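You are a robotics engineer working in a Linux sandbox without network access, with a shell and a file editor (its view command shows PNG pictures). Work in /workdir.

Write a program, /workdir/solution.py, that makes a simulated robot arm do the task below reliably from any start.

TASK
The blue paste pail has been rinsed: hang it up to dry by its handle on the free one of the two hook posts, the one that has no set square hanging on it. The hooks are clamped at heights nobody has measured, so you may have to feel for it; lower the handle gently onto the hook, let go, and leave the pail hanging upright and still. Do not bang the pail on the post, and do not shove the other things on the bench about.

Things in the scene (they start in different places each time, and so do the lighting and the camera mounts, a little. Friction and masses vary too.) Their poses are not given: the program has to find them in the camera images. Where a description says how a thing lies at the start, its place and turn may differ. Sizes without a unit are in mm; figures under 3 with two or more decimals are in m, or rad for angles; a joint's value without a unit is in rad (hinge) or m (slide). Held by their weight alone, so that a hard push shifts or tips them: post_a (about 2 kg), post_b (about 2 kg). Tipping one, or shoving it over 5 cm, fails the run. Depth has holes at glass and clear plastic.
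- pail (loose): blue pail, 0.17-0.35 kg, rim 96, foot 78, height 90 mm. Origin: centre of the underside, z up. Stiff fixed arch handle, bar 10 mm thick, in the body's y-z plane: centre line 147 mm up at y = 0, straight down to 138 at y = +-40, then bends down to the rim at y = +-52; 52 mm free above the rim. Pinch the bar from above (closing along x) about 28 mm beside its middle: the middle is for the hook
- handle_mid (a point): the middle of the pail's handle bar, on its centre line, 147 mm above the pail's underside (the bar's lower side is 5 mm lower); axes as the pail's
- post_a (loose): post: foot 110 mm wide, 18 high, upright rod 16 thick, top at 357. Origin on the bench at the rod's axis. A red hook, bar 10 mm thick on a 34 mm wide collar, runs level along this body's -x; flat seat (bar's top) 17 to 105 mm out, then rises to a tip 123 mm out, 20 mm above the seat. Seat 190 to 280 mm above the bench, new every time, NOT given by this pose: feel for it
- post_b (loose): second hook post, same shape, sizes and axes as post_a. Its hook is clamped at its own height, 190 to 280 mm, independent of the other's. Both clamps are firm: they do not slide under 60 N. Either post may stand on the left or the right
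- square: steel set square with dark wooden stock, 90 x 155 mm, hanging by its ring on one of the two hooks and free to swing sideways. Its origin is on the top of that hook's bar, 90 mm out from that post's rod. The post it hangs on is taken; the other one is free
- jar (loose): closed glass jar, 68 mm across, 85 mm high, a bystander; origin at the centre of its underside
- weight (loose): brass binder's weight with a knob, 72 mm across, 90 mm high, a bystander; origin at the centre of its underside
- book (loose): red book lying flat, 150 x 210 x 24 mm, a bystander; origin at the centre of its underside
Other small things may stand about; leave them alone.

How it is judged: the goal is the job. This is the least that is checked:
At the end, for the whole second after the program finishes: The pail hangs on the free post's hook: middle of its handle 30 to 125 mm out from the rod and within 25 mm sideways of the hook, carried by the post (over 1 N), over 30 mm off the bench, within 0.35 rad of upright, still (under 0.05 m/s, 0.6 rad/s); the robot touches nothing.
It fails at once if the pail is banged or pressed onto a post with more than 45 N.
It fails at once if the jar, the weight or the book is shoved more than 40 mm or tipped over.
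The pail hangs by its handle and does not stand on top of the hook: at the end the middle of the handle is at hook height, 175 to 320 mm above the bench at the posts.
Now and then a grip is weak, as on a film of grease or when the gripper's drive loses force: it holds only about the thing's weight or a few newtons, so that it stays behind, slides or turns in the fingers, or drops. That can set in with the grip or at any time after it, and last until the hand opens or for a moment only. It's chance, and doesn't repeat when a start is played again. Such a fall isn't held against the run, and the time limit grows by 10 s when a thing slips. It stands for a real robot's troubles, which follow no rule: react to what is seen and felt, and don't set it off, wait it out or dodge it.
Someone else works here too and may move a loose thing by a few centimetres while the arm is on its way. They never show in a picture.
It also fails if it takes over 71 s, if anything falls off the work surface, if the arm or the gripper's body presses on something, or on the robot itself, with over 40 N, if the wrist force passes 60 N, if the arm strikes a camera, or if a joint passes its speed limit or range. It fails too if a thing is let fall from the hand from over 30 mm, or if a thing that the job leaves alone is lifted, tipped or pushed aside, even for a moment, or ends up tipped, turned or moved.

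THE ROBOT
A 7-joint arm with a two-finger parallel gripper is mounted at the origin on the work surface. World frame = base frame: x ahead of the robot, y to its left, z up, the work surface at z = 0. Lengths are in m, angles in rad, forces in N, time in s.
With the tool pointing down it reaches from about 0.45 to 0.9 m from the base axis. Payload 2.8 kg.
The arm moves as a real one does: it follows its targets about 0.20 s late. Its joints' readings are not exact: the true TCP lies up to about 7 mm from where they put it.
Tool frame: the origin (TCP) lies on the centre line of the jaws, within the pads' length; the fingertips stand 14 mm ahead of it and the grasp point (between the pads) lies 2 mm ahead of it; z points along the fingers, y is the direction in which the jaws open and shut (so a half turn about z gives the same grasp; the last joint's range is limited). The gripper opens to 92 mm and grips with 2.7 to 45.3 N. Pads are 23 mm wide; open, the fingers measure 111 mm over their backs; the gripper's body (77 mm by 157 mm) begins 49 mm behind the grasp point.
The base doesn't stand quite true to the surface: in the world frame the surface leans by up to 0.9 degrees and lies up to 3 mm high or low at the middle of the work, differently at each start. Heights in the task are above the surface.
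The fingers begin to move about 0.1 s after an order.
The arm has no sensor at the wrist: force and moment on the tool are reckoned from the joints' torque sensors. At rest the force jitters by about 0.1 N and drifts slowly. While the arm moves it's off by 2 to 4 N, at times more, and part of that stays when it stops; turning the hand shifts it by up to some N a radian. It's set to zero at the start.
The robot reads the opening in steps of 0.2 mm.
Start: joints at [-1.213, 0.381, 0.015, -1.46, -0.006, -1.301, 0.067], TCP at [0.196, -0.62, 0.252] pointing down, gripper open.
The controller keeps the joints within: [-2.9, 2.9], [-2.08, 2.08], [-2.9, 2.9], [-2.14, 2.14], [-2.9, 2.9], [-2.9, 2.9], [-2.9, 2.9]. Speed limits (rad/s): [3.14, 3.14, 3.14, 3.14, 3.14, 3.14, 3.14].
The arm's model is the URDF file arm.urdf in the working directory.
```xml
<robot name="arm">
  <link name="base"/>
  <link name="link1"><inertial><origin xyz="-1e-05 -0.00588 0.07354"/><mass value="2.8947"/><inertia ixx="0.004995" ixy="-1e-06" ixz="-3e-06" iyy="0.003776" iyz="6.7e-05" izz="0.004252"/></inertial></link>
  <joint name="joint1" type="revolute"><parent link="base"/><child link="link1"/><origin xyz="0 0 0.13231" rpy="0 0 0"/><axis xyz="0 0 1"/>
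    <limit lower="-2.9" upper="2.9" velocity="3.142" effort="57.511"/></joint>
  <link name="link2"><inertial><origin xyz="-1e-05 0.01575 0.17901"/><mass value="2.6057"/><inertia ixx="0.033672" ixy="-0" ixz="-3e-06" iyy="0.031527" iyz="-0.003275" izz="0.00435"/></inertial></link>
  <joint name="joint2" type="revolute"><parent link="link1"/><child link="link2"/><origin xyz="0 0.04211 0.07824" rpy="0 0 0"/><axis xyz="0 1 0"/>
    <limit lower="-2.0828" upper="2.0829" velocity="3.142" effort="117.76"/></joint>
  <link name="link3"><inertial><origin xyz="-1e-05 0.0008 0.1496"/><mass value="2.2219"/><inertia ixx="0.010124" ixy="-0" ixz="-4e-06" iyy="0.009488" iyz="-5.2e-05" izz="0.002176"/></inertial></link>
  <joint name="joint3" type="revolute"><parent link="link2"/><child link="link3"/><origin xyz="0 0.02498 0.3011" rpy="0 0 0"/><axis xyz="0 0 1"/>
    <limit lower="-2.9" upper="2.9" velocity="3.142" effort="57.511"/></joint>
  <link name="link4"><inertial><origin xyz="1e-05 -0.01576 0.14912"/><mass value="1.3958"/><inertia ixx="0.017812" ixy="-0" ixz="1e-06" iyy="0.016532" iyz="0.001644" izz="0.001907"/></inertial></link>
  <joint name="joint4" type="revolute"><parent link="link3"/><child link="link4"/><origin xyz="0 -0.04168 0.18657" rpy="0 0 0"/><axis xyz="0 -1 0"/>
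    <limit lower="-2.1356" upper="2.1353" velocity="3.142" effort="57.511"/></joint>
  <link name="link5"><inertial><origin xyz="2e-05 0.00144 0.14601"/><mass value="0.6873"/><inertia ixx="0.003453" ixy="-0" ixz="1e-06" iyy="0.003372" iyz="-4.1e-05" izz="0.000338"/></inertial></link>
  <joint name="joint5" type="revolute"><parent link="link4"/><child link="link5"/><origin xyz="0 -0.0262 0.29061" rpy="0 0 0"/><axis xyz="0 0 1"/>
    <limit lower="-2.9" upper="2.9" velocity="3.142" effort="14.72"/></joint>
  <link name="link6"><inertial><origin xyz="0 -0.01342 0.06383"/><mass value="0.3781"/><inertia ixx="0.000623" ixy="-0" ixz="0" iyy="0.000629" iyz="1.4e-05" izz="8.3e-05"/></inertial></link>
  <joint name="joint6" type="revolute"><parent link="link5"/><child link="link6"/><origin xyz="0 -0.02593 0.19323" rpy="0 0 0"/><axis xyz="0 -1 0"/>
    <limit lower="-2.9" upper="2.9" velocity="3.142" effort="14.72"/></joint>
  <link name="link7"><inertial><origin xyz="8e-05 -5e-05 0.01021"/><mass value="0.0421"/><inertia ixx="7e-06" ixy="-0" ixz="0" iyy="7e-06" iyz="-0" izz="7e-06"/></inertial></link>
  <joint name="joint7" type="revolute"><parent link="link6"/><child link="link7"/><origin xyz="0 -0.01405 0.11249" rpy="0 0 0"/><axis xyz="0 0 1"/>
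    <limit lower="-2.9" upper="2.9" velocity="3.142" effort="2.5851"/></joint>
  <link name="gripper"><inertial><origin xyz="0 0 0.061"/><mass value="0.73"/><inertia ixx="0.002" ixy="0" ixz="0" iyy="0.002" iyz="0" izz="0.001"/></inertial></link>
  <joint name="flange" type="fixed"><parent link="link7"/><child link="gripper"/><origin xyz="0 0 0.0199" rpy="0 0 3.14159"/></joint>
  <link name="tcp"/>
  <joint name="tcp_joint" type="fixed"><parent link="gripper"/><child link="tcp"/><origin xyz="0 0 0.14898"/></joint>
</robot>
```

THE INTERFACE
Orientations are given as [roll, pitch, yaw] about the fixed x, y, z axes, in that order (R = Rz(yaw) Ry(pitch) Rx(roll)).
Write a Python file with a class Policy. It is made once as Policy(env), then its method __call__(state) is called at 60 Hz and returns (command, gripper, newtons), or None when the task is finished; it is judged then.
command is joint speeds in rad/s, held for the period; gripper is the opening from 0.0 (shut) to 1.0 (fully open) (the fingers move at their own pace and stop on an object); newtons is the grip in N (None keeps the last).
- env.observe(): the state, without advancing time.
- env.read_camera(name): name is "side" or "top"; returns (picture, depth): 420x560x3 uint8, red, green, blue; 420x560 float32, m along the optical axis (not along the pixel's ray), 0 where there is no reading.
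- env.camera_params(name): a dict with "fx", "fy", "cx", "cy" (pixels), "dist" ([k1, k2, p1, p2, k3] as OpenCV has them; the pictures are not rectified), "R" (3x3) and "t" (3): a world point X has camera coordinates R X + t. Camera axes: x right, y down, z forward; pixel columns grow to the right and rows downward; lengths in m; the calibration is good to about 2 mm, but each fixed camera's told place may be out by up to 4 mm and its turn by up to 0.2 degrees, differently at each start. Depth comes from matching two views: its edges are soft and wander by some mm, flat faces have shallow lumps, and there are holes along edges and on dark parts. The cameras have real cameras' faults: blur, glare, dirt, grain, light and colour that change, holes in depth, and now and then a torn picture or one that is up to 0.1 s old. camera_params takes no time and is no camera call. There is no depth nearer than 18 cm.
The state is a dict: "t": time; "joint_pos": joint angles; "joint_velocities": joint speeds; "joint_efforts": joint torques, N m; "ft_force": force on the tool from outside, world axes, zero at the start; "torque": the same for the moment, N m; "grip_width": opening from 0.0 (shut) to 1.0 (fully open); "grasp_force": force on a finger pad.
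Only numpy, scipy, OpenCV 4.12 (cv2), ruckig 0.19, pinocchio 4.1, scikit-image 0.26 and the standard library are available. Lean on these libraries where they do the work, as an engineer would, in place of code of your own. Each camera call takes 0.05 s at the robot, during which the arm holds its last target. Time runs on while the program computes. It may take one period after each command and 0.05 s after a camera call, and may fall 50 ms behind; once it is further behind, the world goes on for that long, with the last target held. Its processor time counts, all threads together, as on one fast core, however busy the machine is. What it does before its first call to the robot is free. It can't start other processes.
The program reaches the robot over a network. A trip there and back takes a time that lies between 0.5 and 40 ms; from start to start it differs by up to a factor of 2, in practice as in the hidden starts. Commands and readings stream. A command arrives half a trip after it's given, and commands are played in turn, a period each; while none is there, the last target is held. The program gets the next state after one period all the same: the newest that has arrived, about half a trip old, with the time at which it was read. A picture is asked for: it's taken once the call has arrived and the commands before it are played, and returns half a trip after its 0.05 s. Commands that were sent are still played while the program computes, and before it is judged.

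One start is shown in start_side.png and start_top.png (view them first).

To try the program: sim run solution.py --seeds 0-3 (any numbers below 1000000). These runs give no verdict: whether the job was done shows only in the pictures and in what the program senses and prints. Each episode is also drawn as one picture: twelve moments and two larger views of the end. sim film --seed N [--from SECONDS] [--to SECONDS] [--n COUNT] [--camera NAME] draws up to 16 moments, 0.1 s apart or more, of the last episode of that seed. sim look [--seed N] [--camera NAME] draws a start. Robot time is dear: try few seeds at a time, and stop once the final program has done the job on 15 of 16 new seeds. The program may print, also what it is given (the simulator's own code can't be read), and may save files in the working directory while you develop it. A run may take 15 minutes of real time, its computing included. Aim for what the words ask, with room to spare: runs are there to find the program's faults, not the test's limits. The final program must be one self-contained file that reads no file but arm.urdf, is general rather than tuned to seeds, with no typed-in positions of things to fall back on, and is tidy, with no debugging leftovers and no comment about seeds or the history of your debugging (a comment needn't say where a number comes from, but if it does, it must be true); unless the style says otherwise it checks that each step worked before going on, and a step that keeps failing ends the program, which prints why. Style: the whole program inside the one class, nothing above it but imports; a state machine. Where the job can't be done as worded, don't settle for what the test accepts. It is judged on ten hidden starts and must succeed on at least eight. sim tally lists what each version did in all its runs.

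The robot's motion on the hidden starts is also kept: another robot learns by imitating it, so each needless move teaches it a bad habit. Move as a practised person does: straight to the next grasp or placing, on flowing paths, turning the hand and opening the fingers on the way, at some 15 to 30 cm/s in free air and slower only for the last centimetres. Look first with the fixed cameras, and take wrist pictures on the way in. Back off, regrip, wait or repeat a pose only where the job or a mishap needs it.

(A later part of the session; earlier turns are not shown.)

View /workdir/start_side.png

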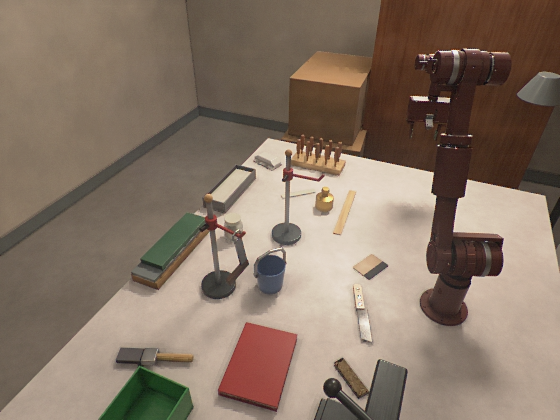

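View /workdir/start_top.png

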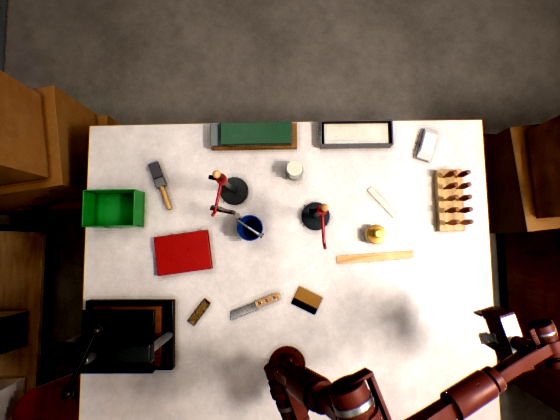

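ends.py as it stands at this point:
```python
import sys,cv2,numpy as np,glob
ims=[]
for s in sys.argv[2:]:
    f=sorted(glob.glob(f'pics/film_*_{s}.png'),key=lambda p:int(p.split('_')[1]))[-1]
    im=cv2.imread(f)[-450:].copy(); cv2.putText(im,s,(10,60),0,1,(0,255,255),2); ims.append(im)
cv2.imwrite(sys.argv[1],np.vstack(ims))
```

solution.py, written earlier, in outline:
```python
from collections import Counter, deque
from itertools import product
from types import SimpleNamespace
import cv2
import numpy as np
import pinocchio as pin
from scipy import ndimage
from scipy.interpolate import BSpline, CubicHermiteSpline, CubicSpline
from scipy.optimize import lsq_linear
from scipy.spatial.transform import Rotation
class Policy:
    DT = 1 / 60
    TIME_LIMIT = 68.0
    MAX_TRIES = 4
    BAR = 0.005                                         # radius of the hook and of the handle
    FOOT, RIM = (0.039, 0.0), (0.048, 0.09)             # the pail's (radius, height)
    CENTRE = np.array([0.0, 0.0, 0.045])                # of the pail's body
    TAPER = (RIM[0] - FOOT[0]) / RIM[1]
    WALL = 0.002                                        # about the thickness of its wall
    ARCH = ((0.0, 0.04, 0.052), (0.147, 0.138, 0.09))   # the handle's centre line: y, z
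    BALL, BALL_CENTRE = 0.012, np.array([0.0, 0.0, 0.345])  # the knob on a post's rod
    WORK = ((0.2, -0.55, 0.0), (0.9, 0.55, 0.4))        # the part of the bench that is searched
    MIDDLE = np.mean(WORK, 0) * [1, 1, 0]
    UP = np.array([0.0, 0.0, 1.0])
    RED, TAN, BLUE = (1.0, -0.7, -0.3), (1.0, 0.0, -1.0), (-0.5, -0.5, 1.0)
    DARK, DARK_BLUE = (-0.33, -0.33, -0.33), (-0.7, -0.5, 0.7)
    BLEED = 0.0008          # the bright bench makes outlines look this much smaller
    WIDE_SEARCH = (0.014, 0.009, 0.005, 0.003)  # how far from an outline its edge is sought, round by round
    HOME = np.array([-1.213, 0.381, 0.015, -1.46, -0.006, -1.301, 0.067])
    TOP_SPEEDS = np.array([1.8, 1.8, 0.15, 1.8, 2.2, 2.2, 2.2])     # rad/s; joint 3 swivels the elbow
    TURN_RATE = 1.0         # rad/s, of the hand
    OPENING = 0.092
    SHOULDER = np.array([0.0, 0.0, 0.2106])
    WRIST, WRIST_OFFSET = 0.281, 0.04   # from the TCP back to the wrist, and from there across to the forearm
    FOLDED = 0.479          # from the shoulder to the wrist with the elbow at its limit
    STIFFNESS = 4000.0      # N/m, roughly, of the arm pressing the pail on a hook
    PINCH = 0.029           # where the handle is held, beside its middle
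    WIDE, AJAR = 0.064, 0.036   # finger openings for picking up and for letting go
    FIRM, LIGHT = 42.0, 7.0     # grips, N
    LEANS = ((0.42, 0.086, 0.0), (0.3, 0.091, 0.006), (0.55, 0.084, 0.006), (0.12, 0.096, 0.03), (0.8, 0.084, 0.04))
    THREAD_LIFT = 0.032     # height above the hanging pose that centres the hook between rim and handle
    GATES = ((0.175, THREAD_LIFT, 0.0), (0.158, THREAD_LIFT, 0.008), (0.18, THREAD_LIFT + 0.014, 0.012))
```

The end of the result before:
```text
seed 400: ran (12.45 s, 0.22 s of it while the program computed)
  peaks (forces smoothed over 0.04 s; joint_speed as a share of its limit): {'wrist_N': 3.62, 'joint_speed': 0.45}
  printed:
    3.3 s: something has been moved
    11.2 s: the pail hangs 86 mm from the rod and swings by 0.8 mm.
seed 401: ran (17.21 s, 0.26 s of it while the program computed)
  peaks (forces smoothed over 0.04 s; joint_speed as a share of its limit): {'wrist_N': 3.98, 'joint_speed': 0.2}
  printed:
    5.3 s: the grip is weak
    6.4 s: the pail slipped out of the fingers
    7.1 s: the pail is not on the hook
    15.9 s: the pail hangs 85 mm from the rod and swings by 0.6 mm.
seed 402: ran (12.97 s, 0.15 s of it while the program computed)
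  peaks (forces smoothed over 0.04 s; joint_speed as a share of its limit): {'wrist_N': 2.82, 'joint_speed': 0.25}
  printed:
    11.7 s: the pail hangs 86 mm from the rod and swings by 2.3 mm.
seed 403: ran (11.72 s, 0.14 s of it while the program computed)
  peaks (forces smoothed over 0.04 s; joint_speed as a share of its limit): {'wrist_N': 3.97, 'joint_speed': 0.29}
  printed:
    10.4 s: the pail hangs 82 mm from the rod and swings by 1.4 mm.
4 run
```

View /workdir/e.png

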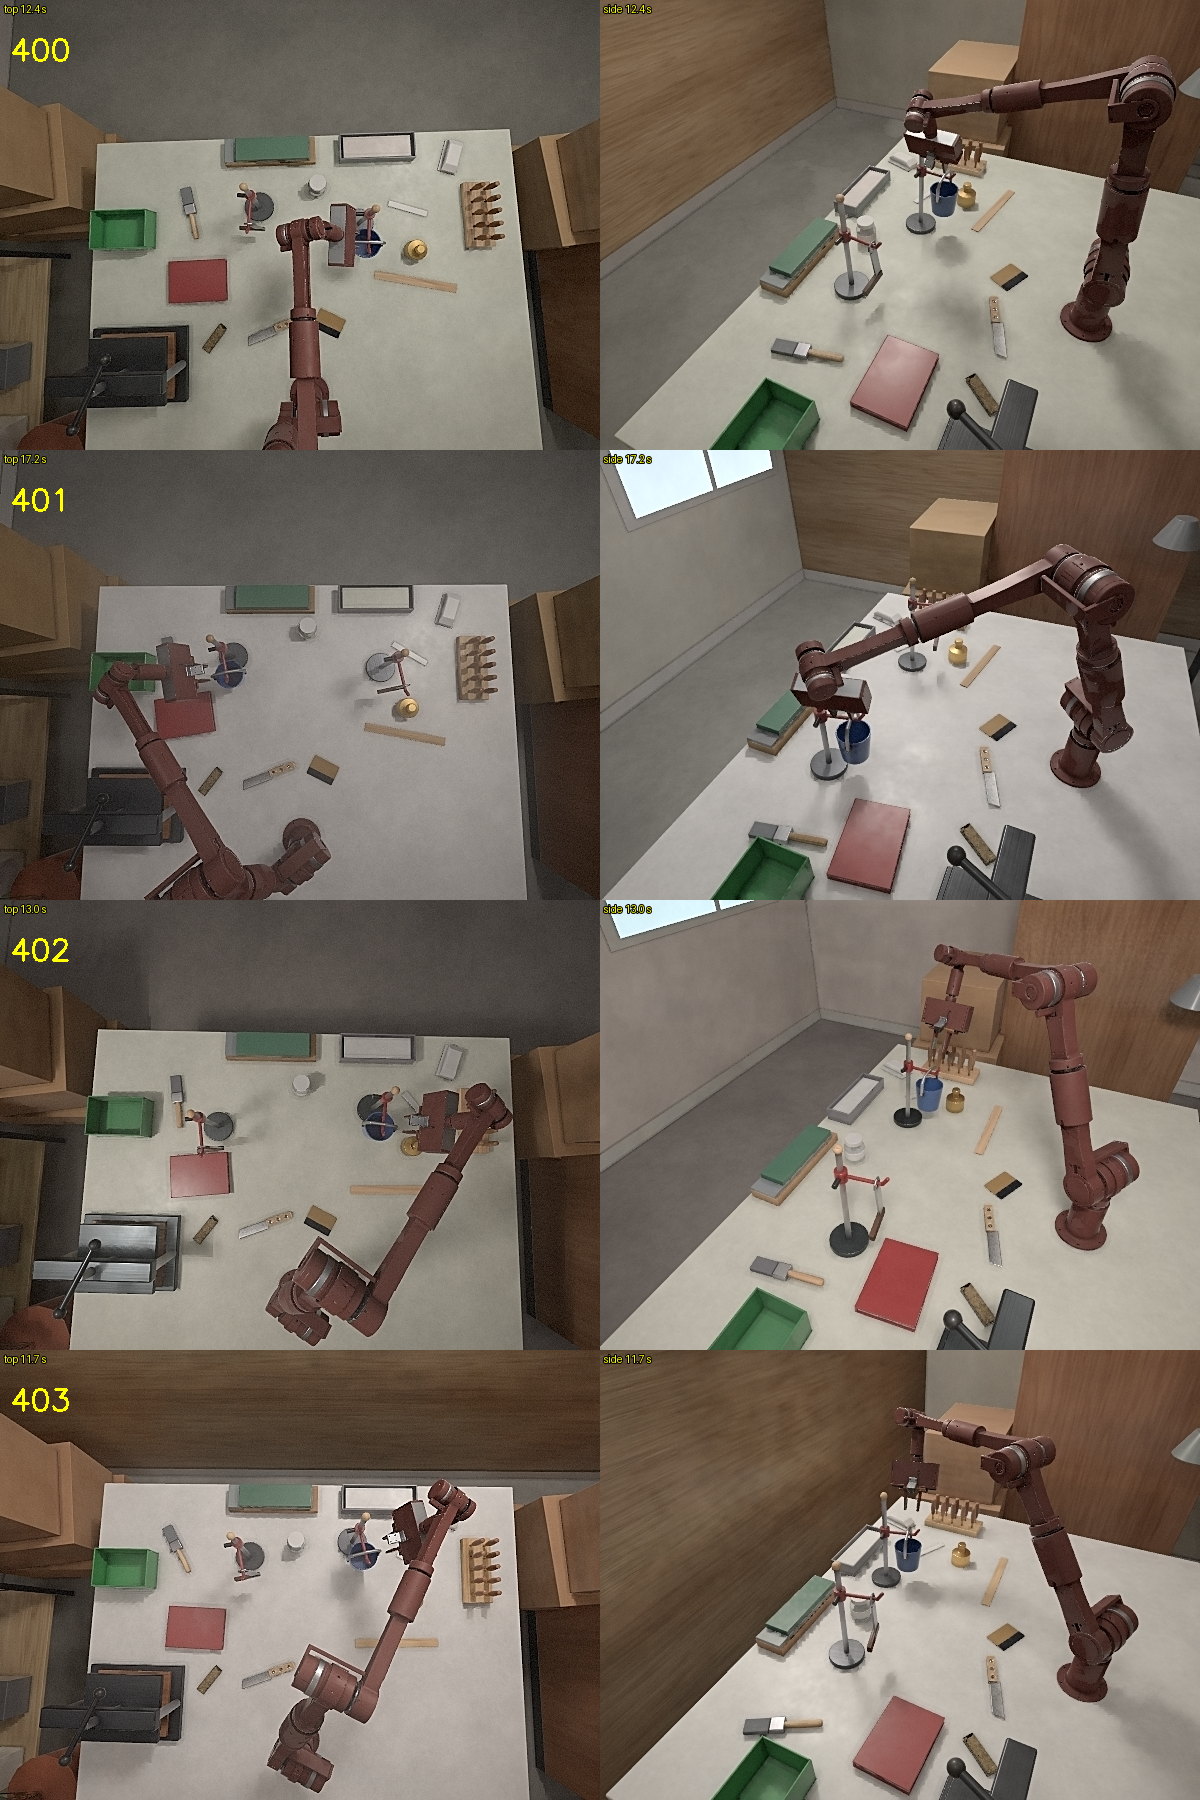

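```bash
cd /workdir && sim film --seed 400 --from 0 --to 4.5 --n 8 --camera side; sim film --seed 401 --from 4.6 --to 10 --n 12 --camera side
```

```text
picture: /workdir/pics/part_4_400.png
picture: /workdir/pics/part_5_401.png
```

View /workdir/pics/part_4_400.png

View /workdir/pics/part_5_401.png

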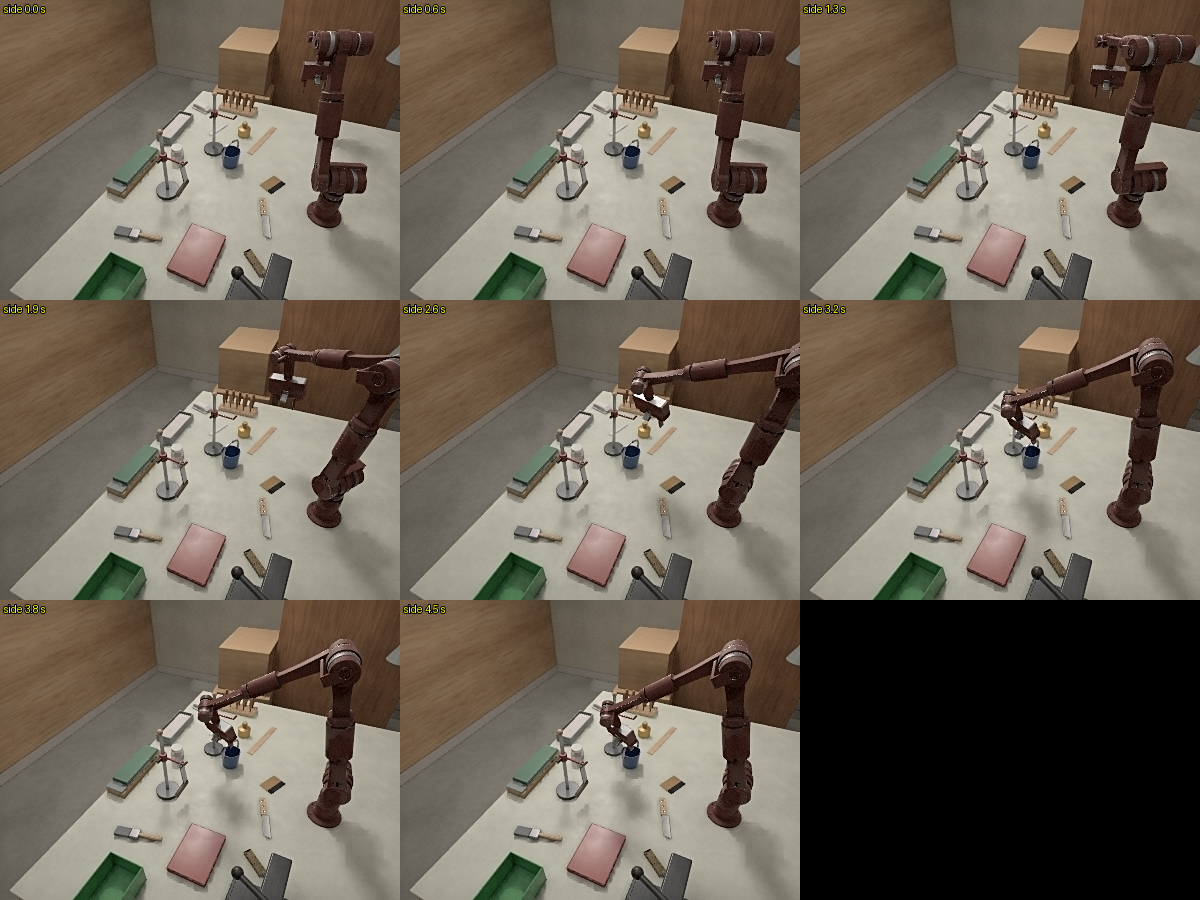

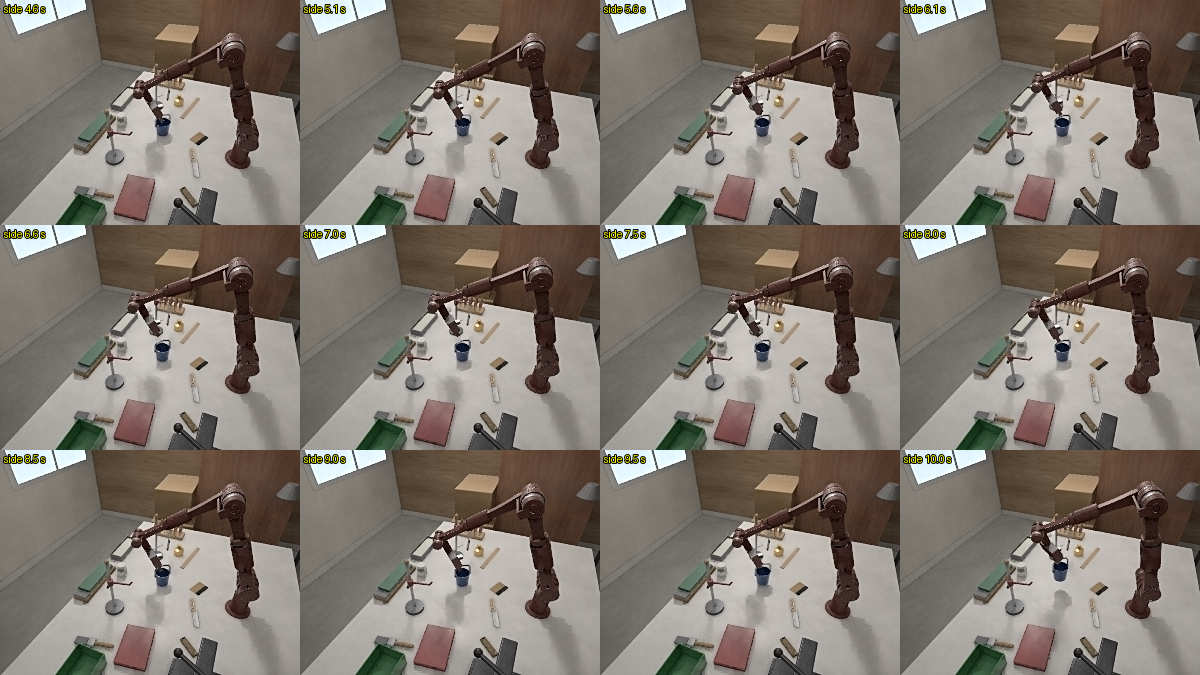

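```bash
cd /workdir && sim run solution.py --seeds 404-407 2>&1 | grep -v drawn; python3 ends.py e.png 404 405 406 407
```

View /workdir/e.png

```text
seed 404: ran (12.05 s, 0.15 s of it while the program computed)
  peaks (forces smoothed over 0.04 s; joint_speed as a share of its limit): {'wrist_N': 2.74, 'joint_speed': 0.28}
  printed:
    10.8 s: the pail hangs 84 mm from the rod and swings by 2.0 mm.
seed 405: ran (2.23 s, 0.44 s of it while the program computed)
  peaks (forces smoothed over 0.04 s; joint_speed as a share of its limit): {'wrist_N': 0.2, 'joint_speed': 0.0}
  printed:
    0.1 s: cannot make out the hooks
    0.3 s: cannot make out the hooks
    0.5 s: cannot make out the hooks
    Giving up: cannot make out the hooks, 4 times.
seed 406: ran (12.29 s, 0.25 s of it while the program computed)
  peaks (forces smoothed over 0.04 s; joint_speed as a share of its limit): {'wrist_N': 4.06, 'joint_speed': 0.26}
  printed:
    11.0 s: the pail hangs 84 mm from the rod and swings by 1.1 mm.
seed 407: ran (12.27 s, 0.18 s of it while the program computed)
  peaks (forces smoothed over 0.04 s; joint_speed as a share of its limit): {'wrist_N': 2.8, 'joint_speed': 0.31}
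  printed:
    11.0 s: the pail hangs 84 mm from the rod and swings by 1.0 mm.
4 run
```

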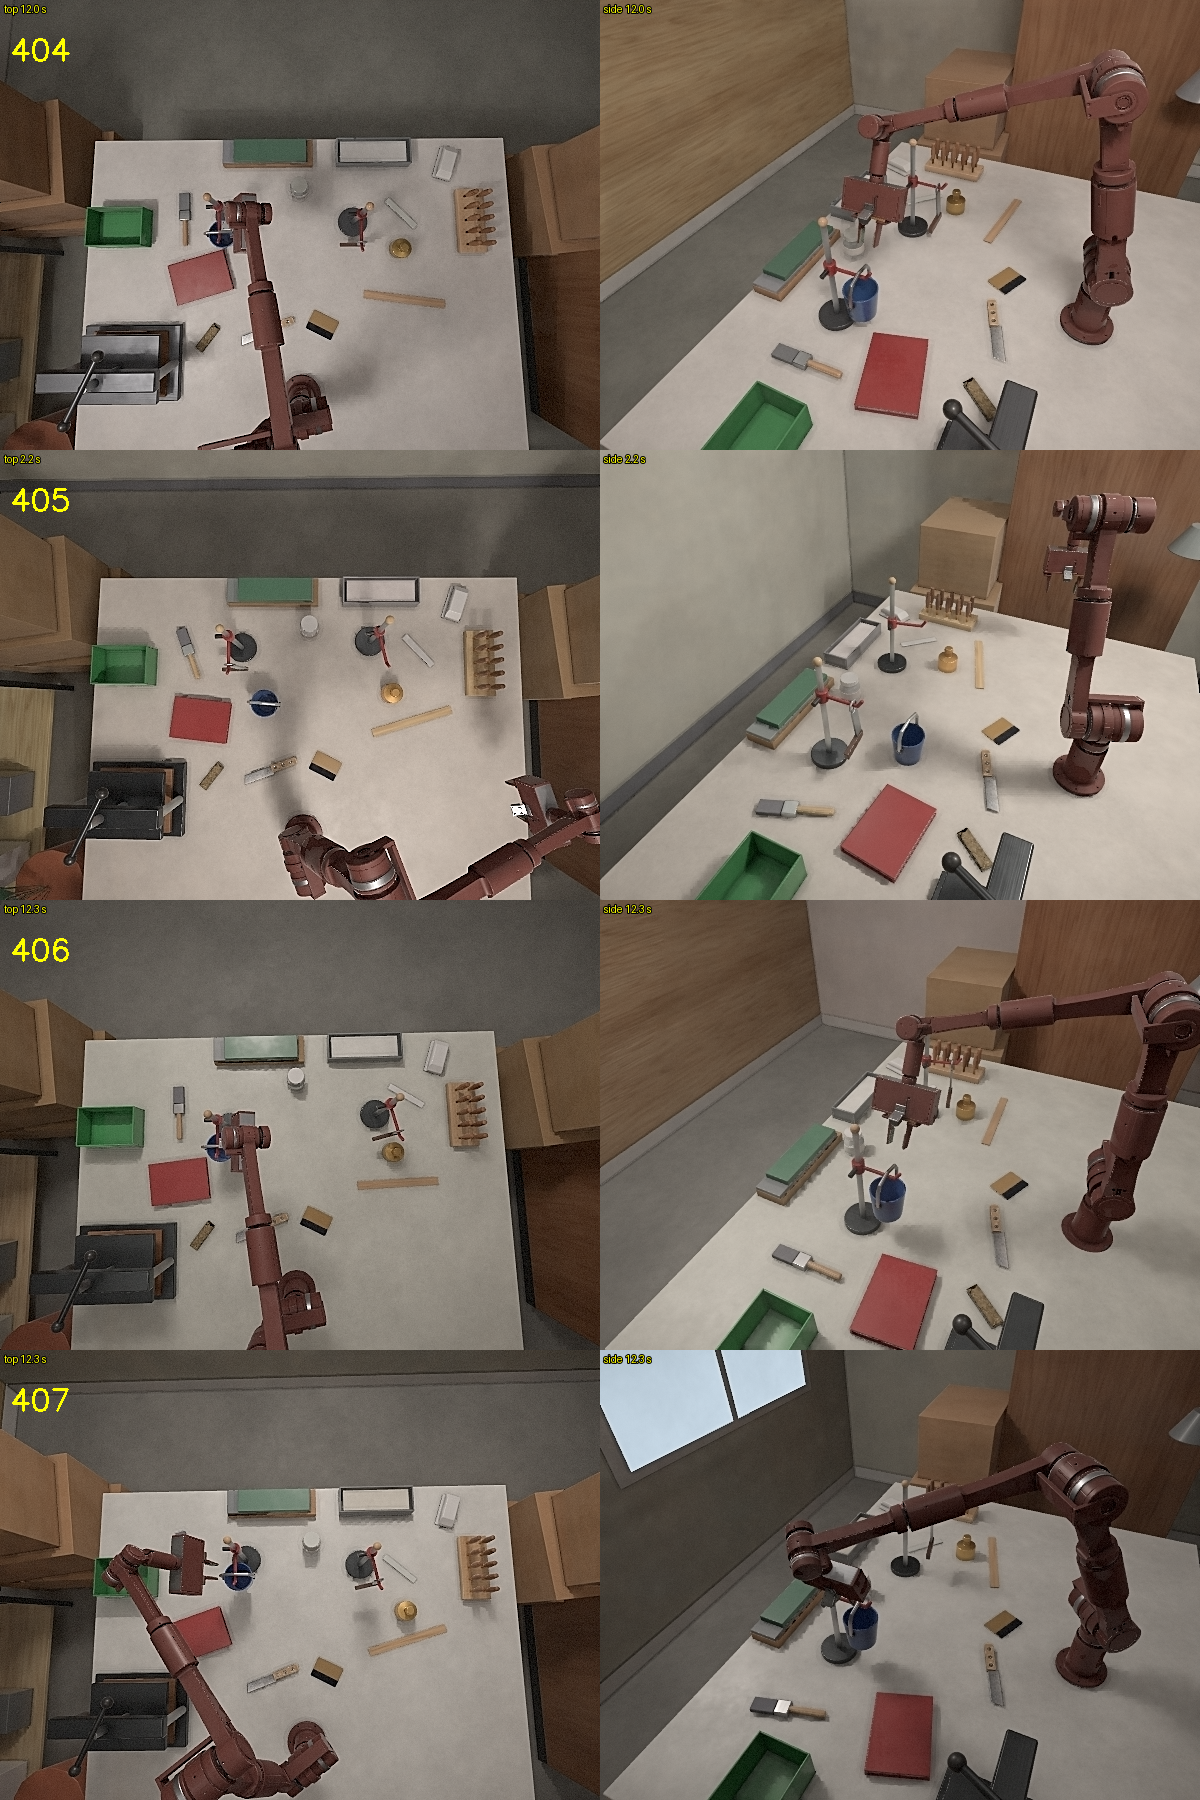

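```bash
cd /workdir && cat cap.py common.py; ls data | head -5; ls data | wc -l; awk '/def take\(/,/def blueness/' solution.py
```

```text
import numpy as np, pickle, time, os, glob
class Policy:
    def __init__(s, env):
        s.env=env
    def __call__(s, st):
        d={'state':st}
        for c in ('side','top'):
            d[c]=[s.env.read_camera(c) for _ in range(2)]
            d[c+'_p']=s.env.camera_params(c)
        n=len(glob.glob('data/cap*.pkl'))
        pickle.dump(d,open('data/cap_%d_%d.pkl'%(time.time()*1000,os.getpid()),'wb'))
        return None
import pickle,glob,cv2,numpy as np
fs=sorted(glob.glob('data/cap*.pkl'))
def rays(p):
    K=np.array([[p['fx'],0,p['cx']],[0,p['fy'],p['cy']],[0,0,1]])
    u,v=np.meshgrid(np.arange(560.),np.arange(420.))
    n=cv2.undistortPoints(np.stack([u,v],-1).reshape(-1,1,2),K,p['dist']).reshape(420,560,2)
    return np.dstack([n,np.ones((420,560))])
def cloud(dep,p):
    return (rays(p)*dep[...,None]-p['t'])@p['R']
cap_1799219301747_938.pkl
cap_1799219301801_935.pkl
cap_1799219301863_934.pkl
cap_1799219301959_937.pkl
cap_1799219309552_2274.pkl
24
    def take(self, name):
        """A picture, with the hand's pose at about the moment it was taken."""
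        picture, depth = self.env.read_camera(name)
        joints = (np.array(self.state["joint_pos"]) + self.env.observe()["joint_pos"]) / 2
        return SimpleNamespace(camera=self.cameras[name], picture=picture, depth=depth, tcp=self.tcp_at(joints))

    def take_both(self):
        return [self.take("top"), self.take("side")]

    def project(self, camera, points):
        """Pixel columns and rows of bench points."""
        p = self.local(camera.pose, points)
        x, y = p[..., 0] / p[..., 2], p[..., 1] / p[..., 2]
        k1, k2, p1, p2, k3 = camera.dist
        r2 = x * x + y * y
        radial = 1 + r2 * (k1 + r2 * (k2 + r2 * k3))
        u = x * radial + 2 * p1 * x * y + p2 * (r2 + 2 * x * x)
        v = y * radial + 2 * p2 * x * y + p1 * (r2 + 2 * y * y)
        m = camera.matrix
        return (m[0, 0] * u + m[0, 2]).astype(np.float32), (m[1, 1] * v + m[1, 2]).astype(np.float32)

    def colours(self, view, points):
        """White-balanced colour (bench = 1) at a 2-D array of bench points."""
        u, v = self.project(view.camera, points)
        return cv2.remap(view.picture, u, v, cv2.INTER_LINEAR) * view.camera.gain

    def cloud(self, view, box, step=1):
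        """Points and colours of the pixels that lie within box = (low corner, high corner)."""
        camera, (low, high) = view.camera, np.array(box, float)
        corners = np.array(np.meshgrid(*zip(low, high))).reshape(3, -1).T
        u, v = self.project(camera, corners)
        window = np.s_[max(int(v.min()), 0):max(int(v.max()) + 2, 1):step,
                       max(int(u.min()), 0):max(int(u.max()) + 2, 1):step]
        depth = view.depth[window][..., None] * camera.depth_scale
        points = self.place(camera.pose, (camera.rays[window] * depth).reshape(-1, 3))
        keep = ((points > low) & (points < high)).all(1)
        return points[keep], view.picture[window].reshape(-1, 3)[keep] * camera.gain

    def fit_bench(self, view):
        """The bench top's slopes and its height at the middle of the work, and its colour."""
        points, colours = self.cloud(view, ((0.3, -0.45, -0.03), (0.8, 0.45, 0.03)), step=3)
        design = np.c_[(points - self.MIDDLE)[:, :2], np.ones(len(points))]
        flat = np.ones(len(points), bool)
        for _ in range(5):
            plane = np.linalg.lstsq(design[flat], points[flat, 2], rcond=None)[0]
            error = points[:, 2] - design @ plane
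            flat = np.abs(error) < 2.5 * error[flat].std()
        return plane, np.median(colours[flat], 0)

    def level_cameras(self, views):
        """Make the bench top the plane z = 0, for the cameras and for the arm."""
        def levelling(slopes, height):
            return self.motion(-height * self.UP, (-slopes[1], slopes[0], 0), self.MIDDLE)

        planes, colours = zip(*map(self.fit_bench, views))
        # Most of the height that depth shows is the cameras' own error, so only a part of it is believed.
        height = 0.3 * np.mean(planes, 0)[2]
        self.base = levelling(np.mean(planes, 0), height)
        for view, plane, colour in zip(views, planes, colours):
            view.camera.pose = levelling(plane, height + 0.3 * (plane[2] - height)) * view.camera.pose
            view.camera.gain = view.camera.gain / colour
            self.scale_depth(view)

    def scale_depth(self, view):
        """Scale a camera's depth so that it puts the bench top at z = 0."""
        eye = view.camera.pose.translation[2]
        view.camera.depth_scale *= eye / (eye - self.fit_bench(view)[0][2])

    # ------------------------------------------------------------------ model fitting

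    def bar_outline(self, eye, start, end, radius, count):
        """Points and outward normals on the two visible edges of a round bar."""
        axis = np.linspace(start, end, count)
        normals = self.unit(np.cross(np.subtract(end, start), axis - eye))
        return np.r_[axis + radius * normals, axis - radius * normals], np.r_[normals, -normals]

    def cone_outline(self, eye, bottom, top, count):
        """Outline of a solid cone about z; bottom and top are (radius, height)."""
        angles = np.arange(count) * 2 * np.pi / count
        radial = np.c_[np.cos(angles), np.sin(angles), np.zeros(count)]
        up = self.UP
        low, high = radial * bottom[0] + up * bottom[1], radial * top[0] + up * top[1]
        wall = self.unit(radial - up * (top[0] - bottom[0]) / (top[1] - bottom[1]))
        facing = np.sum(wall * (eye - low), 1) > 0
        points = np.where((facing == (eye[2] > top[1]))[:, None], low, high)
        normals = self.unit(np.cross(np.cross(up, radial), points - eye))
        normals *= np.sign(np.sum(normals * (points - up * (top[1] + bottom[1]) / 2), 1))[:, None]
        for i in np.flatnonzero(facing != np.roll(facing, 1)):
            line = np.linspace(low[i] + low[i - 1], high[i] + high[i - 1], count // 5 + 2)[1:-1] / 2
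            points = np.r_[points, line]
            normals = np.r_[normals, np.tile(self.unit(wall[i] + wall[i - 1]), (len(line), 1))]
        return points, normals

    def find_edges(self, view, pose, outline, tint, reach):
        """Search across an outline for the place where `tint` (weights of R, G, B) falls off.

        Gives a row for each point of the outline that is not hidden: point, normal, offset along it, weight.
        """
        points, normals = self.place(pose, outline[0]), outline[1] @ pose.rotation.T
        spacing = 0.001
        offsets = np.arange(-reach - 0.004, reach + 0.0045, spacing)
        profile = self.colours(view, points[:, None] + offsets[:, None] * normals[:, None]) @ np.array(tint)
        fall = -ndimage.gaussian_filter1d(profile, 1.5, axis=1, order=1)[:, 3:-3]
        peak = np.argmax(fall[:, 1:-1], 1) + 1
        before, height, after = (fall[np.arange(len(fall)), peak + k] for k in (-1, 0, 1))
        found = self.BLEED + offsets[peak + 3] + spacing * np.clip(
            (before - after) / np.minimum(2 * (before + after - 2 * height), -1e-9), -0.5, 0.5)
        weight = np.clip(height / max(np.percentile(height, 70), 0.015), 0, 1) ** 2
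        weight *= (height >= before) & (height >= after)
        return np.c_[points, normals, found, weight][~self.hidden(view, points)]

    def hidden(self, view, points):
        """Which points have something well in front of them."""
        u, v = self.project(view.camera, points)
        around = np.array([(0, 0), (2, 0), (-2, 0), (0, 2), (0, -2)], np.float32)
        depth = cv2.remap(view.depth, u + around[:, :1], v + around[:, 1:], cv2.INTER_NEAREST)
        return ((depth > 0) & (depth < self.local(view.camera.pose, points)[:, 2] - 0.075)).any(0)

    @staticmethod
    def support(rows, moves):
        """The share of the outline in sight on which an edge was found, once it has been moved by `moves`."""
        return np.sum((rows[:, 7] > 0.2) & (np.abs(rows[:, 6] - moves) < 0.002)) / max(len(rows), 20)

    @staticmethod
    def robust_step(jacobian, error, weight, scale, prior, prior_error=0.0):
        """Outlier-resistant least-squares step; `prior` holds each unknown's standard deviation."""
        stiffness = 1 / np.maximum(prior, 1e-6) ** 2
        step = np.zeros(len(prior))
        for widen in (3, 2, 1, 1):
            w = weight / scale ** 2 / (1 + ((error - jacobian @ step) / (widen * scale)) ** 2) ** 2
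            step = np.linalg.solve(jacobian.T @ (jacobian * w[:, None]) + np.diag(stiffness),
                                   jacobian.T @ (w * error) + stiffness * prior_error)
        return step

    @staticmethod
    def vote(points, weights, box, kernel, cell):
        """Plan-view map of the weighted points, filtered with kernel(distance); and its cell centres."""
        edges = [np.arange(box[0][i], box[1][i] + cell, cell) for i in (0, 1)]
        grid = np.histogram2d(points[:, 0], points[:, 1], edges, weights=weights)[0]
        span = np.arange(-16, 17) * cell
        score = cv2.filter2D(grid, -1, kernel(np.hypot(*np.meshgrid(span, span))), borderType=cv2.BORDER_CONSTANT)
        return score, np.dstack(np.meshgrid(*[e[:-1] + cell / 2 for e in edges], indexing="ij"))

    def on_robot(self, points):
        """Which points may belong to the arm or the hand."""
        pin.forwardKinematics(self.model, self.data, self.state["joint_pos"])
        joints = [self.base.act(self.data.oMi[i].translation) for i in (1, 2, 4, 6, 7)]
        near = self.hand_distance(self.local(self.measured_tcp(), points), self.OPENING) < 0.008
        for a, b, radius in zip(joints, joints[1:], (0.16, 0.15, 0.12, 0.06)):
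            along = np.clip((points - a) @ (b - a) / ((b - a) @ (b - a)), 0, 1)
            near |= np.linalg.norm(points - a - along[:, None] * (b - a), axis=1) < radius
        return near

    # ------------------------------------------------------------------ posts and bystanders

    def find_rods(self, views, box, count):
        """Plan positions of the tallest thin things: the rods above their hooks."""
        box = ((*box[0][:2], 0.29), (*box[1][:2], 0.37))
        points = np.vstack([self.cloud(view, box)[0] for view in views])
        points = points[~self.on_robot(points)]
        score, cells = self.vote(points, None, box, lambda r: np.exp(-(r / 0.012) ** 2) - 0.15 * (r < 0.05), 0.004)
        rods = []
        for _ in range(count):
            best = np.unravel_index(score.argmax(), score.shape)
            if score[best] > 6:
                rods.append(cells[best])
            score[np.linalg.norm(cells - cells[best], axis=2) < 0.1] = 0
        return rods

    def find_hook(self, views, rod, yaws, seats):
        """The post whose hook, of those given by `yaws` and `seats`, best covers a thin red line."""
        yaw, seat, out = np.meshgrid(yaws, seats, np.linspace(0.025, 0.1, 8), indexing="ij")
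        along = np.stack([np.cos(yaw), np.sin(yaw), 0 * yaw], -1).reshape(-1, 8, 3)
        axis = along * out.reshape(-1, 8, 1) + [*rod, 0] + (seat.reshape(-1, 8, 1) - self.BAR) * [0, 0, 1]
        score = 0
        for view in views:
            across = 0.011 * self.unit(np.cross(along[:, 0], axis[:, 4] - view.camera.pose.translation))[:, None]
            left, middle, right = (self.colours(view, axis + k * across) @ np.array(self.RED) for k in (-1, 0, 1))
            score = score + np.sqrt(np.clip(middle - (left + right) / 2, 0, None)).mean(1)
        best = np.argmax(score)
        return SimpleNamespace(pose=self.pose([*rod, 0], yaw[..., 0].flat[best]), seat=seat[..., 0].flat[best])

    def post_edges(self, view, post, reach):
        """The post's edges in one view, each row followed by its Jacobian for x, y, yaw and seat height."""
        eye = self.local(post.pose, view.camera.pose.translation)
        level = post.seat - self.BAR
        bar = self.bar_outline(eye, (0.028, 0, level), (0.1, 0, level), self.BAR, 16)
        ramp = self.bar_outline(eye, (0.107, 0, level + 0.005), (0.119, 0, level + 0.019), self.BAR, 4)
        collar = self.bar_outline(eye, (0, 0, level - 0.012), (0, 0, level + 0.012), 0.017, 5)
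        sight = self.unit(self.BALL_CENTRE - eye)
        across = self.unit(np.cross(sight, [1.0, 0, 0]))
        angles = np.linspace(0, 2 * np.pi, 14, endpoint=False)[:, None]
        ring = np.cos(angles) * across + np.sin(angles) * np.cross(sight, across)
        foot = self.cone_outline(eye, (0.055, 0), (0.055, 0.018), 28)
        hook = np.vstack([self.find_edges(view, post.pose, part, self.RED, reach) for part in (bar, ramp, collar)])
        ball = (self.BALL_CENTRE + self.BALL * ring, ring)
        rows = np.vstack([hook, self.find_edges(view, post.pose, foot, self.DARK, reach),
                          self.find_edges(view, post.pose, ball, self.TAN, reach)])
        turn = np.cross(rows[:, :3] - post.pose.translation, rows[:, 3:6])[:, 2]
        return np.c_[rows, rows[:, 3:5], turn, rows[:, 5] * (np.arange(len(rows)) < len(hook))]

    def step_post(self, post, step):
        pose = self.pose(post.pose.translation + [*step[:2], 0], self.yaw_of(post.pose) + step[2])
        return SimpleNamespace(pose=pose, seat=post.seat + step[3])

    def fit_post(self, views, post, seat_prior=0.01):
        """Refine a post on its edges. Returns it and its outline's support."""
        for reach in (0.008, 0.005, 0.003):
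            rows = np.vstack([self.post_edges(view, post, reach) for view in views])
            step = self.robust_step(rows[:, 8:], rows[:, 6], rows[:, 7], 0.0015, (0.01, 0.01, 0.1, seat_prior))
            post = self.step_post(post, step)
        return post, self.support(rows, rows[:, 8:] @ step)

    def adjust_cameras(self, views, posts):
        """Move the cameras, within their mounting error, until they agree about the posts. Returns the posts."""
        prior, moved = [0.02, 0.02, 0.1, 0.02] * 2 + ([0.002] * 3 + [0.003] * 3) * 2, np.zeros(20)
        for reach in (0.007, 0.005, 0.003):
            blocks = []
            for (i, post), (j, view) in product(enumerate(posts), enumerate(views)):
                rows = self.post_edges(view, post, reach)
                block = np.c_[np.zeros((len(rows), 20)), rows[:, 6:8]]
                block[:, 4 * i:4 * i + 4] = rows[:, 8:]
                moments = np.cross(rows[:, :3] - self.MIDDLE, rows[:, 3:6])
                block[:, 8 + 6 * j:14 + 6 * j] = -np.c_[rows[:, 3:6], moments]
                blocks.append(block)
            rows = np.vstack(blocks)
            step = self.robust_step(rows[:, :20], rows[:, 20], rows[:, 21], 0.002, prior, -moved)
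            moved[8:] += step[8:]
            posts = [self.step_post(post, step[4 * i:]) for i, post in enumerate(posts)]
            for view, move in zip(views, step[8:].reshape(2, 6)):
                view.camera.pose = self.motion(move[:3], move[3:], self.MIDDLE) * view.camera.pose
        for view in views:
            self.scale_depth(view)
        return posts

    def square_evidence(self, views, post, pail):
        """Signs of the set square on a hook: depth points under it, the dark stock, the ring across the red."""
        centre = self.place(post.pose, [0.09, 0, post.seat - 0.1])
        points = np.vstack([self.cloud(view, (centre - 0.06, centre + 0.06))[0] for view in views])
        points = points[self.pail_distance(self.local(pail, points)) > 0.01]
        p = self.local(post.pose, points)
        count = np.sum((np.abs(p[:, 0] - 0.09) < 0.015) & (np.abs(p[:, 1]) < 0.05) & (p[:, 2] < post.seat - 0.05))
        stock = np.linspace((0.09, -0.04, post.seat - 0.15), (0.09, 0.035, post.seat - 0.135), 12)
        bar = np.linspace((0.03, 0, post.seat - self.BAR), (0.094, 0, post.seat - self.BAR), 33)
        strips = self.place(post.pose, [stock + [x, 0, 0] for x in (-0.016, 0.0, 0.016)])
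        dark, ring = [], []
        for view in views:
            shades = self.colours(view, strips).mean(2)
            dark.append(np.mean(shades[1] < 0.7 * np.maximum(shades[0], shades[2])))
            red = self.colours(view, self.place(post.pose, bar)[None])[0] @ np.array(self.RED)
            ring.append(np.clip(1 - red[-6:].min() / max(np.median(red[:-8]), 0.05), 0, 1))
        return np.mean([min(count / 120, 1), np.mean(dark), np.mean(ring)])

    @staticmethod
    def thinned(points):
        """The mean of the points in each 2 cm cube that holds several."""
        _, cube, counts = np.unique(np.floor(points / 0.02) @ [1e6, 1e3, 1], return_inverse=True, return_counts=True)
        return np.array([np.bincount(cube, axis) / counts for axis in points.T]).T[counts >= 4]

    def find_flat_things(self, view):
        """Balls that cover the things too flat to show in depth, found by their not being grey or blue."""
        points, colours = self.cloud(view, ((*self.WORK[0][:2], -0.01), (*self.WORK[1][:2], 0.012)))
        points = self.thinned(points[colours[:, :2].max(1) > 1.25 * colours[:, 2] + 0.05] * [1, 1, 0])
        return np.c_[points, np.full(len(points), 0.008)]

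    def find_clutter(self, views):
        """Balls that cover whatever else stands on the bench."""
        box = ((0.15, -0.75, 0.011), (0.9, 0.6, 0.2))
        # At a step in depth the readings float between the near thing and the far one.
        solid = [SimpleNamespace(camera=view.camera, picture=view.picture, depth=view.depth * (
            cv2.morphologyEx(view.depth, cv2.MORPH_GRADIENT, np.ones((3, 3))) < 0.03)) for view in views]
        points = self.thinned(np.vstack([self.cloud(view, box)[0] for view in solid]))
        known = self.on_robot(points) | (self.pail_distance(self.local(self.pail, points)) < 0.025)
        for post in (self.free, self.taken):
            p = self.local(post.pose, points)
            known |= np.hypot(p[:, 0], p[:, 1]) < 0.07
            known |= (p[:, 2] > 0.11) & (np.hypot(p[:, 0] - 0.06, p[:, 1]) < 0.1)
        p = self.local(self.taken.pose, points)
        known |= (np.abs(p[:, 0] - 0.09) < 0.025) & (np.abs(p[:, 1]) < 0.06)
        return np.c_[points[~known], np.full(np.sum(~known), 0.008)]

    # ------------------------------------------------------------------ pail

    def blueness(self, colours):
```

```bash
cd /workdir && sim run cap.py --seeds 405 2>&1 | grep -v drawn; cat > off.py <<'E'
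import sys,pickle,glob,numpy as np,cv2,importlib
import solution
class Env:
    def __init__(s,d,k): s.d=d;s.k=k
    def observe(s): return s.d['state']
    def read_camera(s,n): return s.d[n][s.k]
    def camera_params(s,n): return s.d[n+'_p']
def setup(fn,k=0):
    d=pickle.load(open(fn,'rb'));P=solution.Policy(Env(d,k));P.state=d['state'];P.joints=P.HOME.copy()
    v=P.take_both();P.cameras_as_told();P.level_cameras(v);return P,v
if __name__=='__main__':
  for fn in sorted(glob.glob('data/cap*.pkl')):
    for k in (0,1):
        P,v=setup(fn,k);rods=P.find_rods(v,P.WORK,2)
        o=[]
        for r in rods:
            g=P.find_hook(v,r,np.arange(-np.pi,np.pi,0.06),np.arange(0.184,0.29,0.005));p,s=P.fit_post(v,g)
            o.append('%s yaw %.2f seat %.3f/%.3f d %.1f sup %.2f'%(r.round(3),P.yaw_of(p.pose)%6.283,g.seat,p.seat,1e3*np.linalg.norm(p.pose.translation[:2]-r),s))
        print(fn[-9:],*o)
E
python3 off.py
```

```text
seed 405: ran (1.51 s)
  peaks (forces smoothed over 0.04 s; joint_speed as a share of its limit): {'wrist_N': 0.2, 'joint_speed': 0.0}
1 run
7_938.pkl [0.566 0.284] yaw 2.93 seat 0.219/0.216 d 8.7 sup 0.56 [ 0.646 -0.16 ] yaw 3.19 seat 0.199/0.199 d 8.6 sup 0.82
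7_938.pkl [0.566 0.284] yaw 2.91 seat 0.219/0.216 d 10.2 sup 0.60 [ 0.646 -0.16 ] yaw 3.19 seat 0.199/0.199 d 8.8 sup 0.81
1_935.pkl [0.694 0.14 ] yaw 2.93 seat 0.244/0.244 d 4.1 sup 0.71 [ 0.71  -0.144] yaw 2.87 seat 0.239/0.235 d 6.8 sup 0.67
1_935.pkl [0.69 0.14] yaw 2.93 seat 0.244/0.244 d 5.7 sup 0.69 [ 0.71  -0.144] yaw 2.87 seat 0.239/0.235 d 7.0 sup 0.64
3_934.pkl [0.674 0.22 ] yaw 2.83 seat 0.274/0.274 d 3.3 sup 0.67 [ 0.718 -0.08 ] yaw 3.30 seat 0.264/0.261 d 3.0 sup 0.73
3_934.pkl [0.674 0.216] yaw 2.83 seat 0.274/0.276 d 0.9 sup 0.70 [ 0.718 -0.08 ] yaw 3.30 seat 0.264/0.262 d 3.0 sup 0.72
9_937.pkl [0.59  0.308] yaw 3.07 seat 0.254/0.256 d 3.6 sup 0.71 [ 0.57  -0.212] yaw 3.40 seat 0.194/0.195 d 1.1 sup 0.73
9_937.pkl [0.586 0.308] yaw 3.07 seat 0.254/0.255 d 6.5 sup 0.68 [ 0.57  -0.212] yaw 3.40 seat 0.194/0.195 d 1.2 sup 0.73
_2274.pkl [0.65  0.304] yaw 3.09 seat 0.199/0.200 d 4.8 sup 0.82 [ 0.694 -0.116] yaw 3.05 seat 0.194/0.194 d 1.8 sup 0.76
_2274.pkl [0.646 0.304] yaw 3.09 seat 0.204/0.200 d 6.3 sup 0.82 [ 0.698 -0.116] yaw 3.05 seat 0.194/0.194 d 2.9 sup 0.75
_2268.pkl [0.702 0.192] yaw 2.91 seat 0.239/0.236 d 7.7 sup 0.81 [ 0.674 -0.308] yaw 2.96 seat 0.269/0.268 d 5.0 sup 0.62
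_2268.pkl [0.702 0.192] yaw 2.91 seat 0.239/0.236 d 7.7 sup 0.80 [ 0.674 -0.308] yaw 2.96 seat 0.269/0.268 d 5.0 sup 0.53
_2277.pkl [0.594 0.344] yaw 3.36 seat 0.219/0.218 d 4.3 sup 0.69 [ 0.63  -0.088] yaw 2.98 seat 0.234/0.231 d 5.1 sup 0.75
_2277.pkl [0.59  0.344] yaw 3.36 seat 0.214/0.214 d 3.6 sup 0.68 [ 0.626 -0.088] yaw 2.98 seat 0.229/0.230 d 7.0 sup 0.79
_2270.pkl [0.658 0.212] yaw 2.87 seat 0.249/0.248 d 4.8 sup 0.84 [ 0.666 -0.224] yaw 2.99 seat 0.284/0.281 d 6.7 sup 0.83
_2270.pkl [0.662 0.212] yaw 2.87 seat 0.249/0.248 d 3.7 sup 0.85 [ 0.662 -0.224] yaw 2.99 seat 0.284/0.281 d 7.8 sup 0.81
_3796.pkl [0.57  0.384] yaw 3.30 seat 0.229/0.229 d 8.9 sup 0.58 [ 0.726 -0.168] yaw 3.07 seat 0.214/0.216 d 6.5 sup 0.62
_3796.pkl [0.57  0.384] yaw 3.30 seat 0.229/0.229 d 8.9 sup 0.60 [ 0.726 -0.172] yaw 3.08 seat 0.214/0.215 d 4.0 sup 0.61
_3799.pkl [0.642 0.136] yaw 2.93 seat 0.274/0.270 d 9.5 sup 0.73 [ 0.614 -0.26 ] yaw 3.35 seat 0.264/0.263 d 7.0 sup 0.72
_3799.pkl [0.642 0.136] yaw 2.93 seat 0.274/0.271 d 9.4 sup 0.76 [ 0.618 -0.26 ] yaw 3.35 seat 0.264/0.263 d 6.8 sup 0.69
_3797.pkl [0.674 0.132] yaw 3.45 seat 0.229/0.229 d 6.2 sup 0.54 [ 0.646 -0.148] yaw 3.32 seat 0.224/0.223 d 5.9 sup 0.77
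_3797.pkl [0.67  0.132] yaw 3.45 seat 0.229/0.229 d 7.3 sup 0.56 [ 0.646 -0.148] yaw 3.32 seat 0.224/0.223 d 5.9 sup 0.79
_3798.pkl [0.594 0.324] yaw 2.89 seat 0.239/0.237 d 5.4 sup 0.70 [ 0.558 -0.244] yaw 2.91 seat 0.219/0.219 d 6.1 sup 0.57
_3798.pkl [0.594 0.328] yaw 2.89 seat 0.239/0.236 d 8.4 sup 0.72 [ 0.558 -0.244] yaw 2.92 seat 0.224/0.219 d 7.1 sup 0.51
_4754.pkl [0.598 0.34 ] yaw 2.91 seat 0.189/0.188 d 7.3 sup 0.77 [ 0.574 -0.132] yaw 2.96 seat 0.264/0.266 d 4.7 sup 0.72
_4754.pkl [0.598 0.34 ] yaw 2.91 seat 0.189/0.188 d 7.2 sup 0.79 [ 0.574 -0.132] yaw 2.96 seat 0.264/0.266 d 4.7 sup 0.71
_4757.pkl [0.682 0.156] yaw 2.82 seat 0.219/0.217 d 4.4 sup 0.68 [ 0.662 -0.26 ] yaw 3.01 seat 0.279/0.278 d 3.1 sup 0.69
_4757.pkl [0.682 0.156] yaw 2.82 seat 0.219/0.218 d 4.2 sup 0.70 [ 0.662 -0.26 ] yaw 3.01 seat 0.279/0.278 d 3.4 sup 0.69
_4760.pkl [0.65  0.136] yaw 3.28 seat 0.259/0.260 d 2.4 sup 0.77 [ 0.63  -0.132] yaw 3.35 seat 0.244/0.244 d 2.5 sup 0.88
_4760.pkl [0.65  0.136] yaw 3.28 seat 0.259/0.261 d 2.1 sup 0.77 [ 0.63  -0.132] yaw 3.35 seat 0.244/0.244 d 2.7 sup 0.81
_4763.pkl [0.67  0.344] yaw 2.86 seat 0.279/0.276 d 7.1 sup 0.83 [ 0.594 -0.256] yaw 3.07 seat 0.259/0.258 d 4.2 sup 0.67
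_4763.pkl [0.67  0.344] yaw 2.86 seat 0.279/0.276 d 7.1 sup 0.82 [ 0.594 -0.256] yaw 3.08 seat 0.259/0.258 d 3.9 sup 0.68
_5708.pkl [0.634 0.204] yaw 3.39 seat 0.209/0.210 d 2.8 sup 0.56 [ 0.718 -0.208] yaw 3.01 seat 0.264/0.264 d 6.4 sup 0.65
_5708.pkl [0.634 0.204] yaw 3.39 seat 0.209/0.211 d 2.6 sup 0.59 [ 0.718 -0.204] yaw 3.01 seat 0.264/0.264 d 9.5 sup 0.67
_5714.pkl [0.594 0.18 ] yaw 3.22 seat 0.214/0.210 d 13.1 sup 0.53 [ 0.646 -0.32 ] yaw 2.88 seat 0.204/0.201 d 8.0 sup 0.81
_5714.pkl [0.594 0.176] yaw 3.18 seat 0.214/0.210 d 13.4 sup 0.64 [ 0.646 -0.32 ] yaw 2.88 seat 0.204/0.201 d 7.9 sup 0.82
_5711.pkl [0.73  0.076] yaw 3.08 seat 0.199/0.199 d 5.5 sup 0.73 [ 0.598 -0.268] yaw 3.18 seat 0.219/0.221 d 5.9 sup 0.58
_5711.pkl [0.726 0.076] yaw 3.08 seat 0.199/0.199 d 1.6 sup 0.71 [ 0.598 -0.264] yaw 3.19 seat 0.219/0.220 d 4.2 sup 0.65
_5717.pkl [0.678 0.18 ] yaw 3.17 seat 0.274/0.275 d 2.5 sup 0.79 [ 0.69 -0.18] yaw 2.88 seat 0.279/0.277 d 2.7 sup 0.70
_5717.pkl [0.678 0.18 ] yaw 3.18 seat 0.274/0.275 d 2.6 sup 0.81 [ 0.69 -0.18] yaw 2.88 seat 0.279/0.277 d 2.7 sup 0.71
_6617.pkl [0.638 0.108] yaw 3.45 seat 0.249/0.249 d 3.6 sup 0.81 [ 0.634 -0.256] yaw 3.16 seat 0.229/0.232 d 1.1 sup 0.61
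_6617.pkl [0.638 0.108] yaw 3.45 seat 0.249/0.248 d 4.2 sup 0.72 [ 0.634 -0.256] yaw 3.17 seat 0.229/0.231 d 2.8 sup 0.61
_6626.pkl [0.686 0.144] yaw 2.90 seat 0.234/0.231 d 6.8 sup 0.84 [ 0.622 -0.072] yaw 2.98 seat 0.229/0.226 d 1.8 sup 0.80
_6626.pkl [0.686 0.144] yaw 2.90 seat 0.234/0.231 d 6.9 sup 0.81 [ 0.622 -0.072] yaw 2.98 seat 0.229/0.226 d 1.9 sup 0.85
_6620.pkl [0.638 0.272] yaw 2.86 seat 0.254/0.255 d 2.7 sup 0.59 [ 0.594 -0.24 ] yaw 2.90 seat 0.214/0.213 d 3.7 sup 0.61
_6620.pkl [0.638 0.272] yaw 2.85 seat 0.254/0.254 d 2.7 sup 0.60 [ 0.594 -0.24 ] yaw 2.91 seat 0.214/0.213 d 3.9 sup 0.61
_6623.pkl [0.666 0.096] yaw 3.34 seat 0.239/0.240 d 6.9 sup 0.76 [ 0.626 -0.12 ] yaw 3.24 seat 0.239/0.236 d 8.3 sup 0.87
_6623.pkl [0.666 0.096] yaw 3.34 seat 0.239/0.240 d 6.7 sup 0.76 [ 0.626 -0.12 ] yaw 3.24 seat 0.239/0.236 d 8.4 sup 0.85
16641.pkl [0.666 0.244] yaw 3.30 seat 0.229/0.231 d 7.8 sup 0.41 [ 0.698 -0.24 ] yaw 3.39 seat 0.189/0.186 d 7.6 sup 0.73
16641.pkl [0.666 0.244] yaw 3.31 seat 0.229/0.231 d 7.4 sup 0.42 [ 0.698 -0.24 ] yaw 3.39 seat 0.189/0.185 d 8.1 sup 0.67
```

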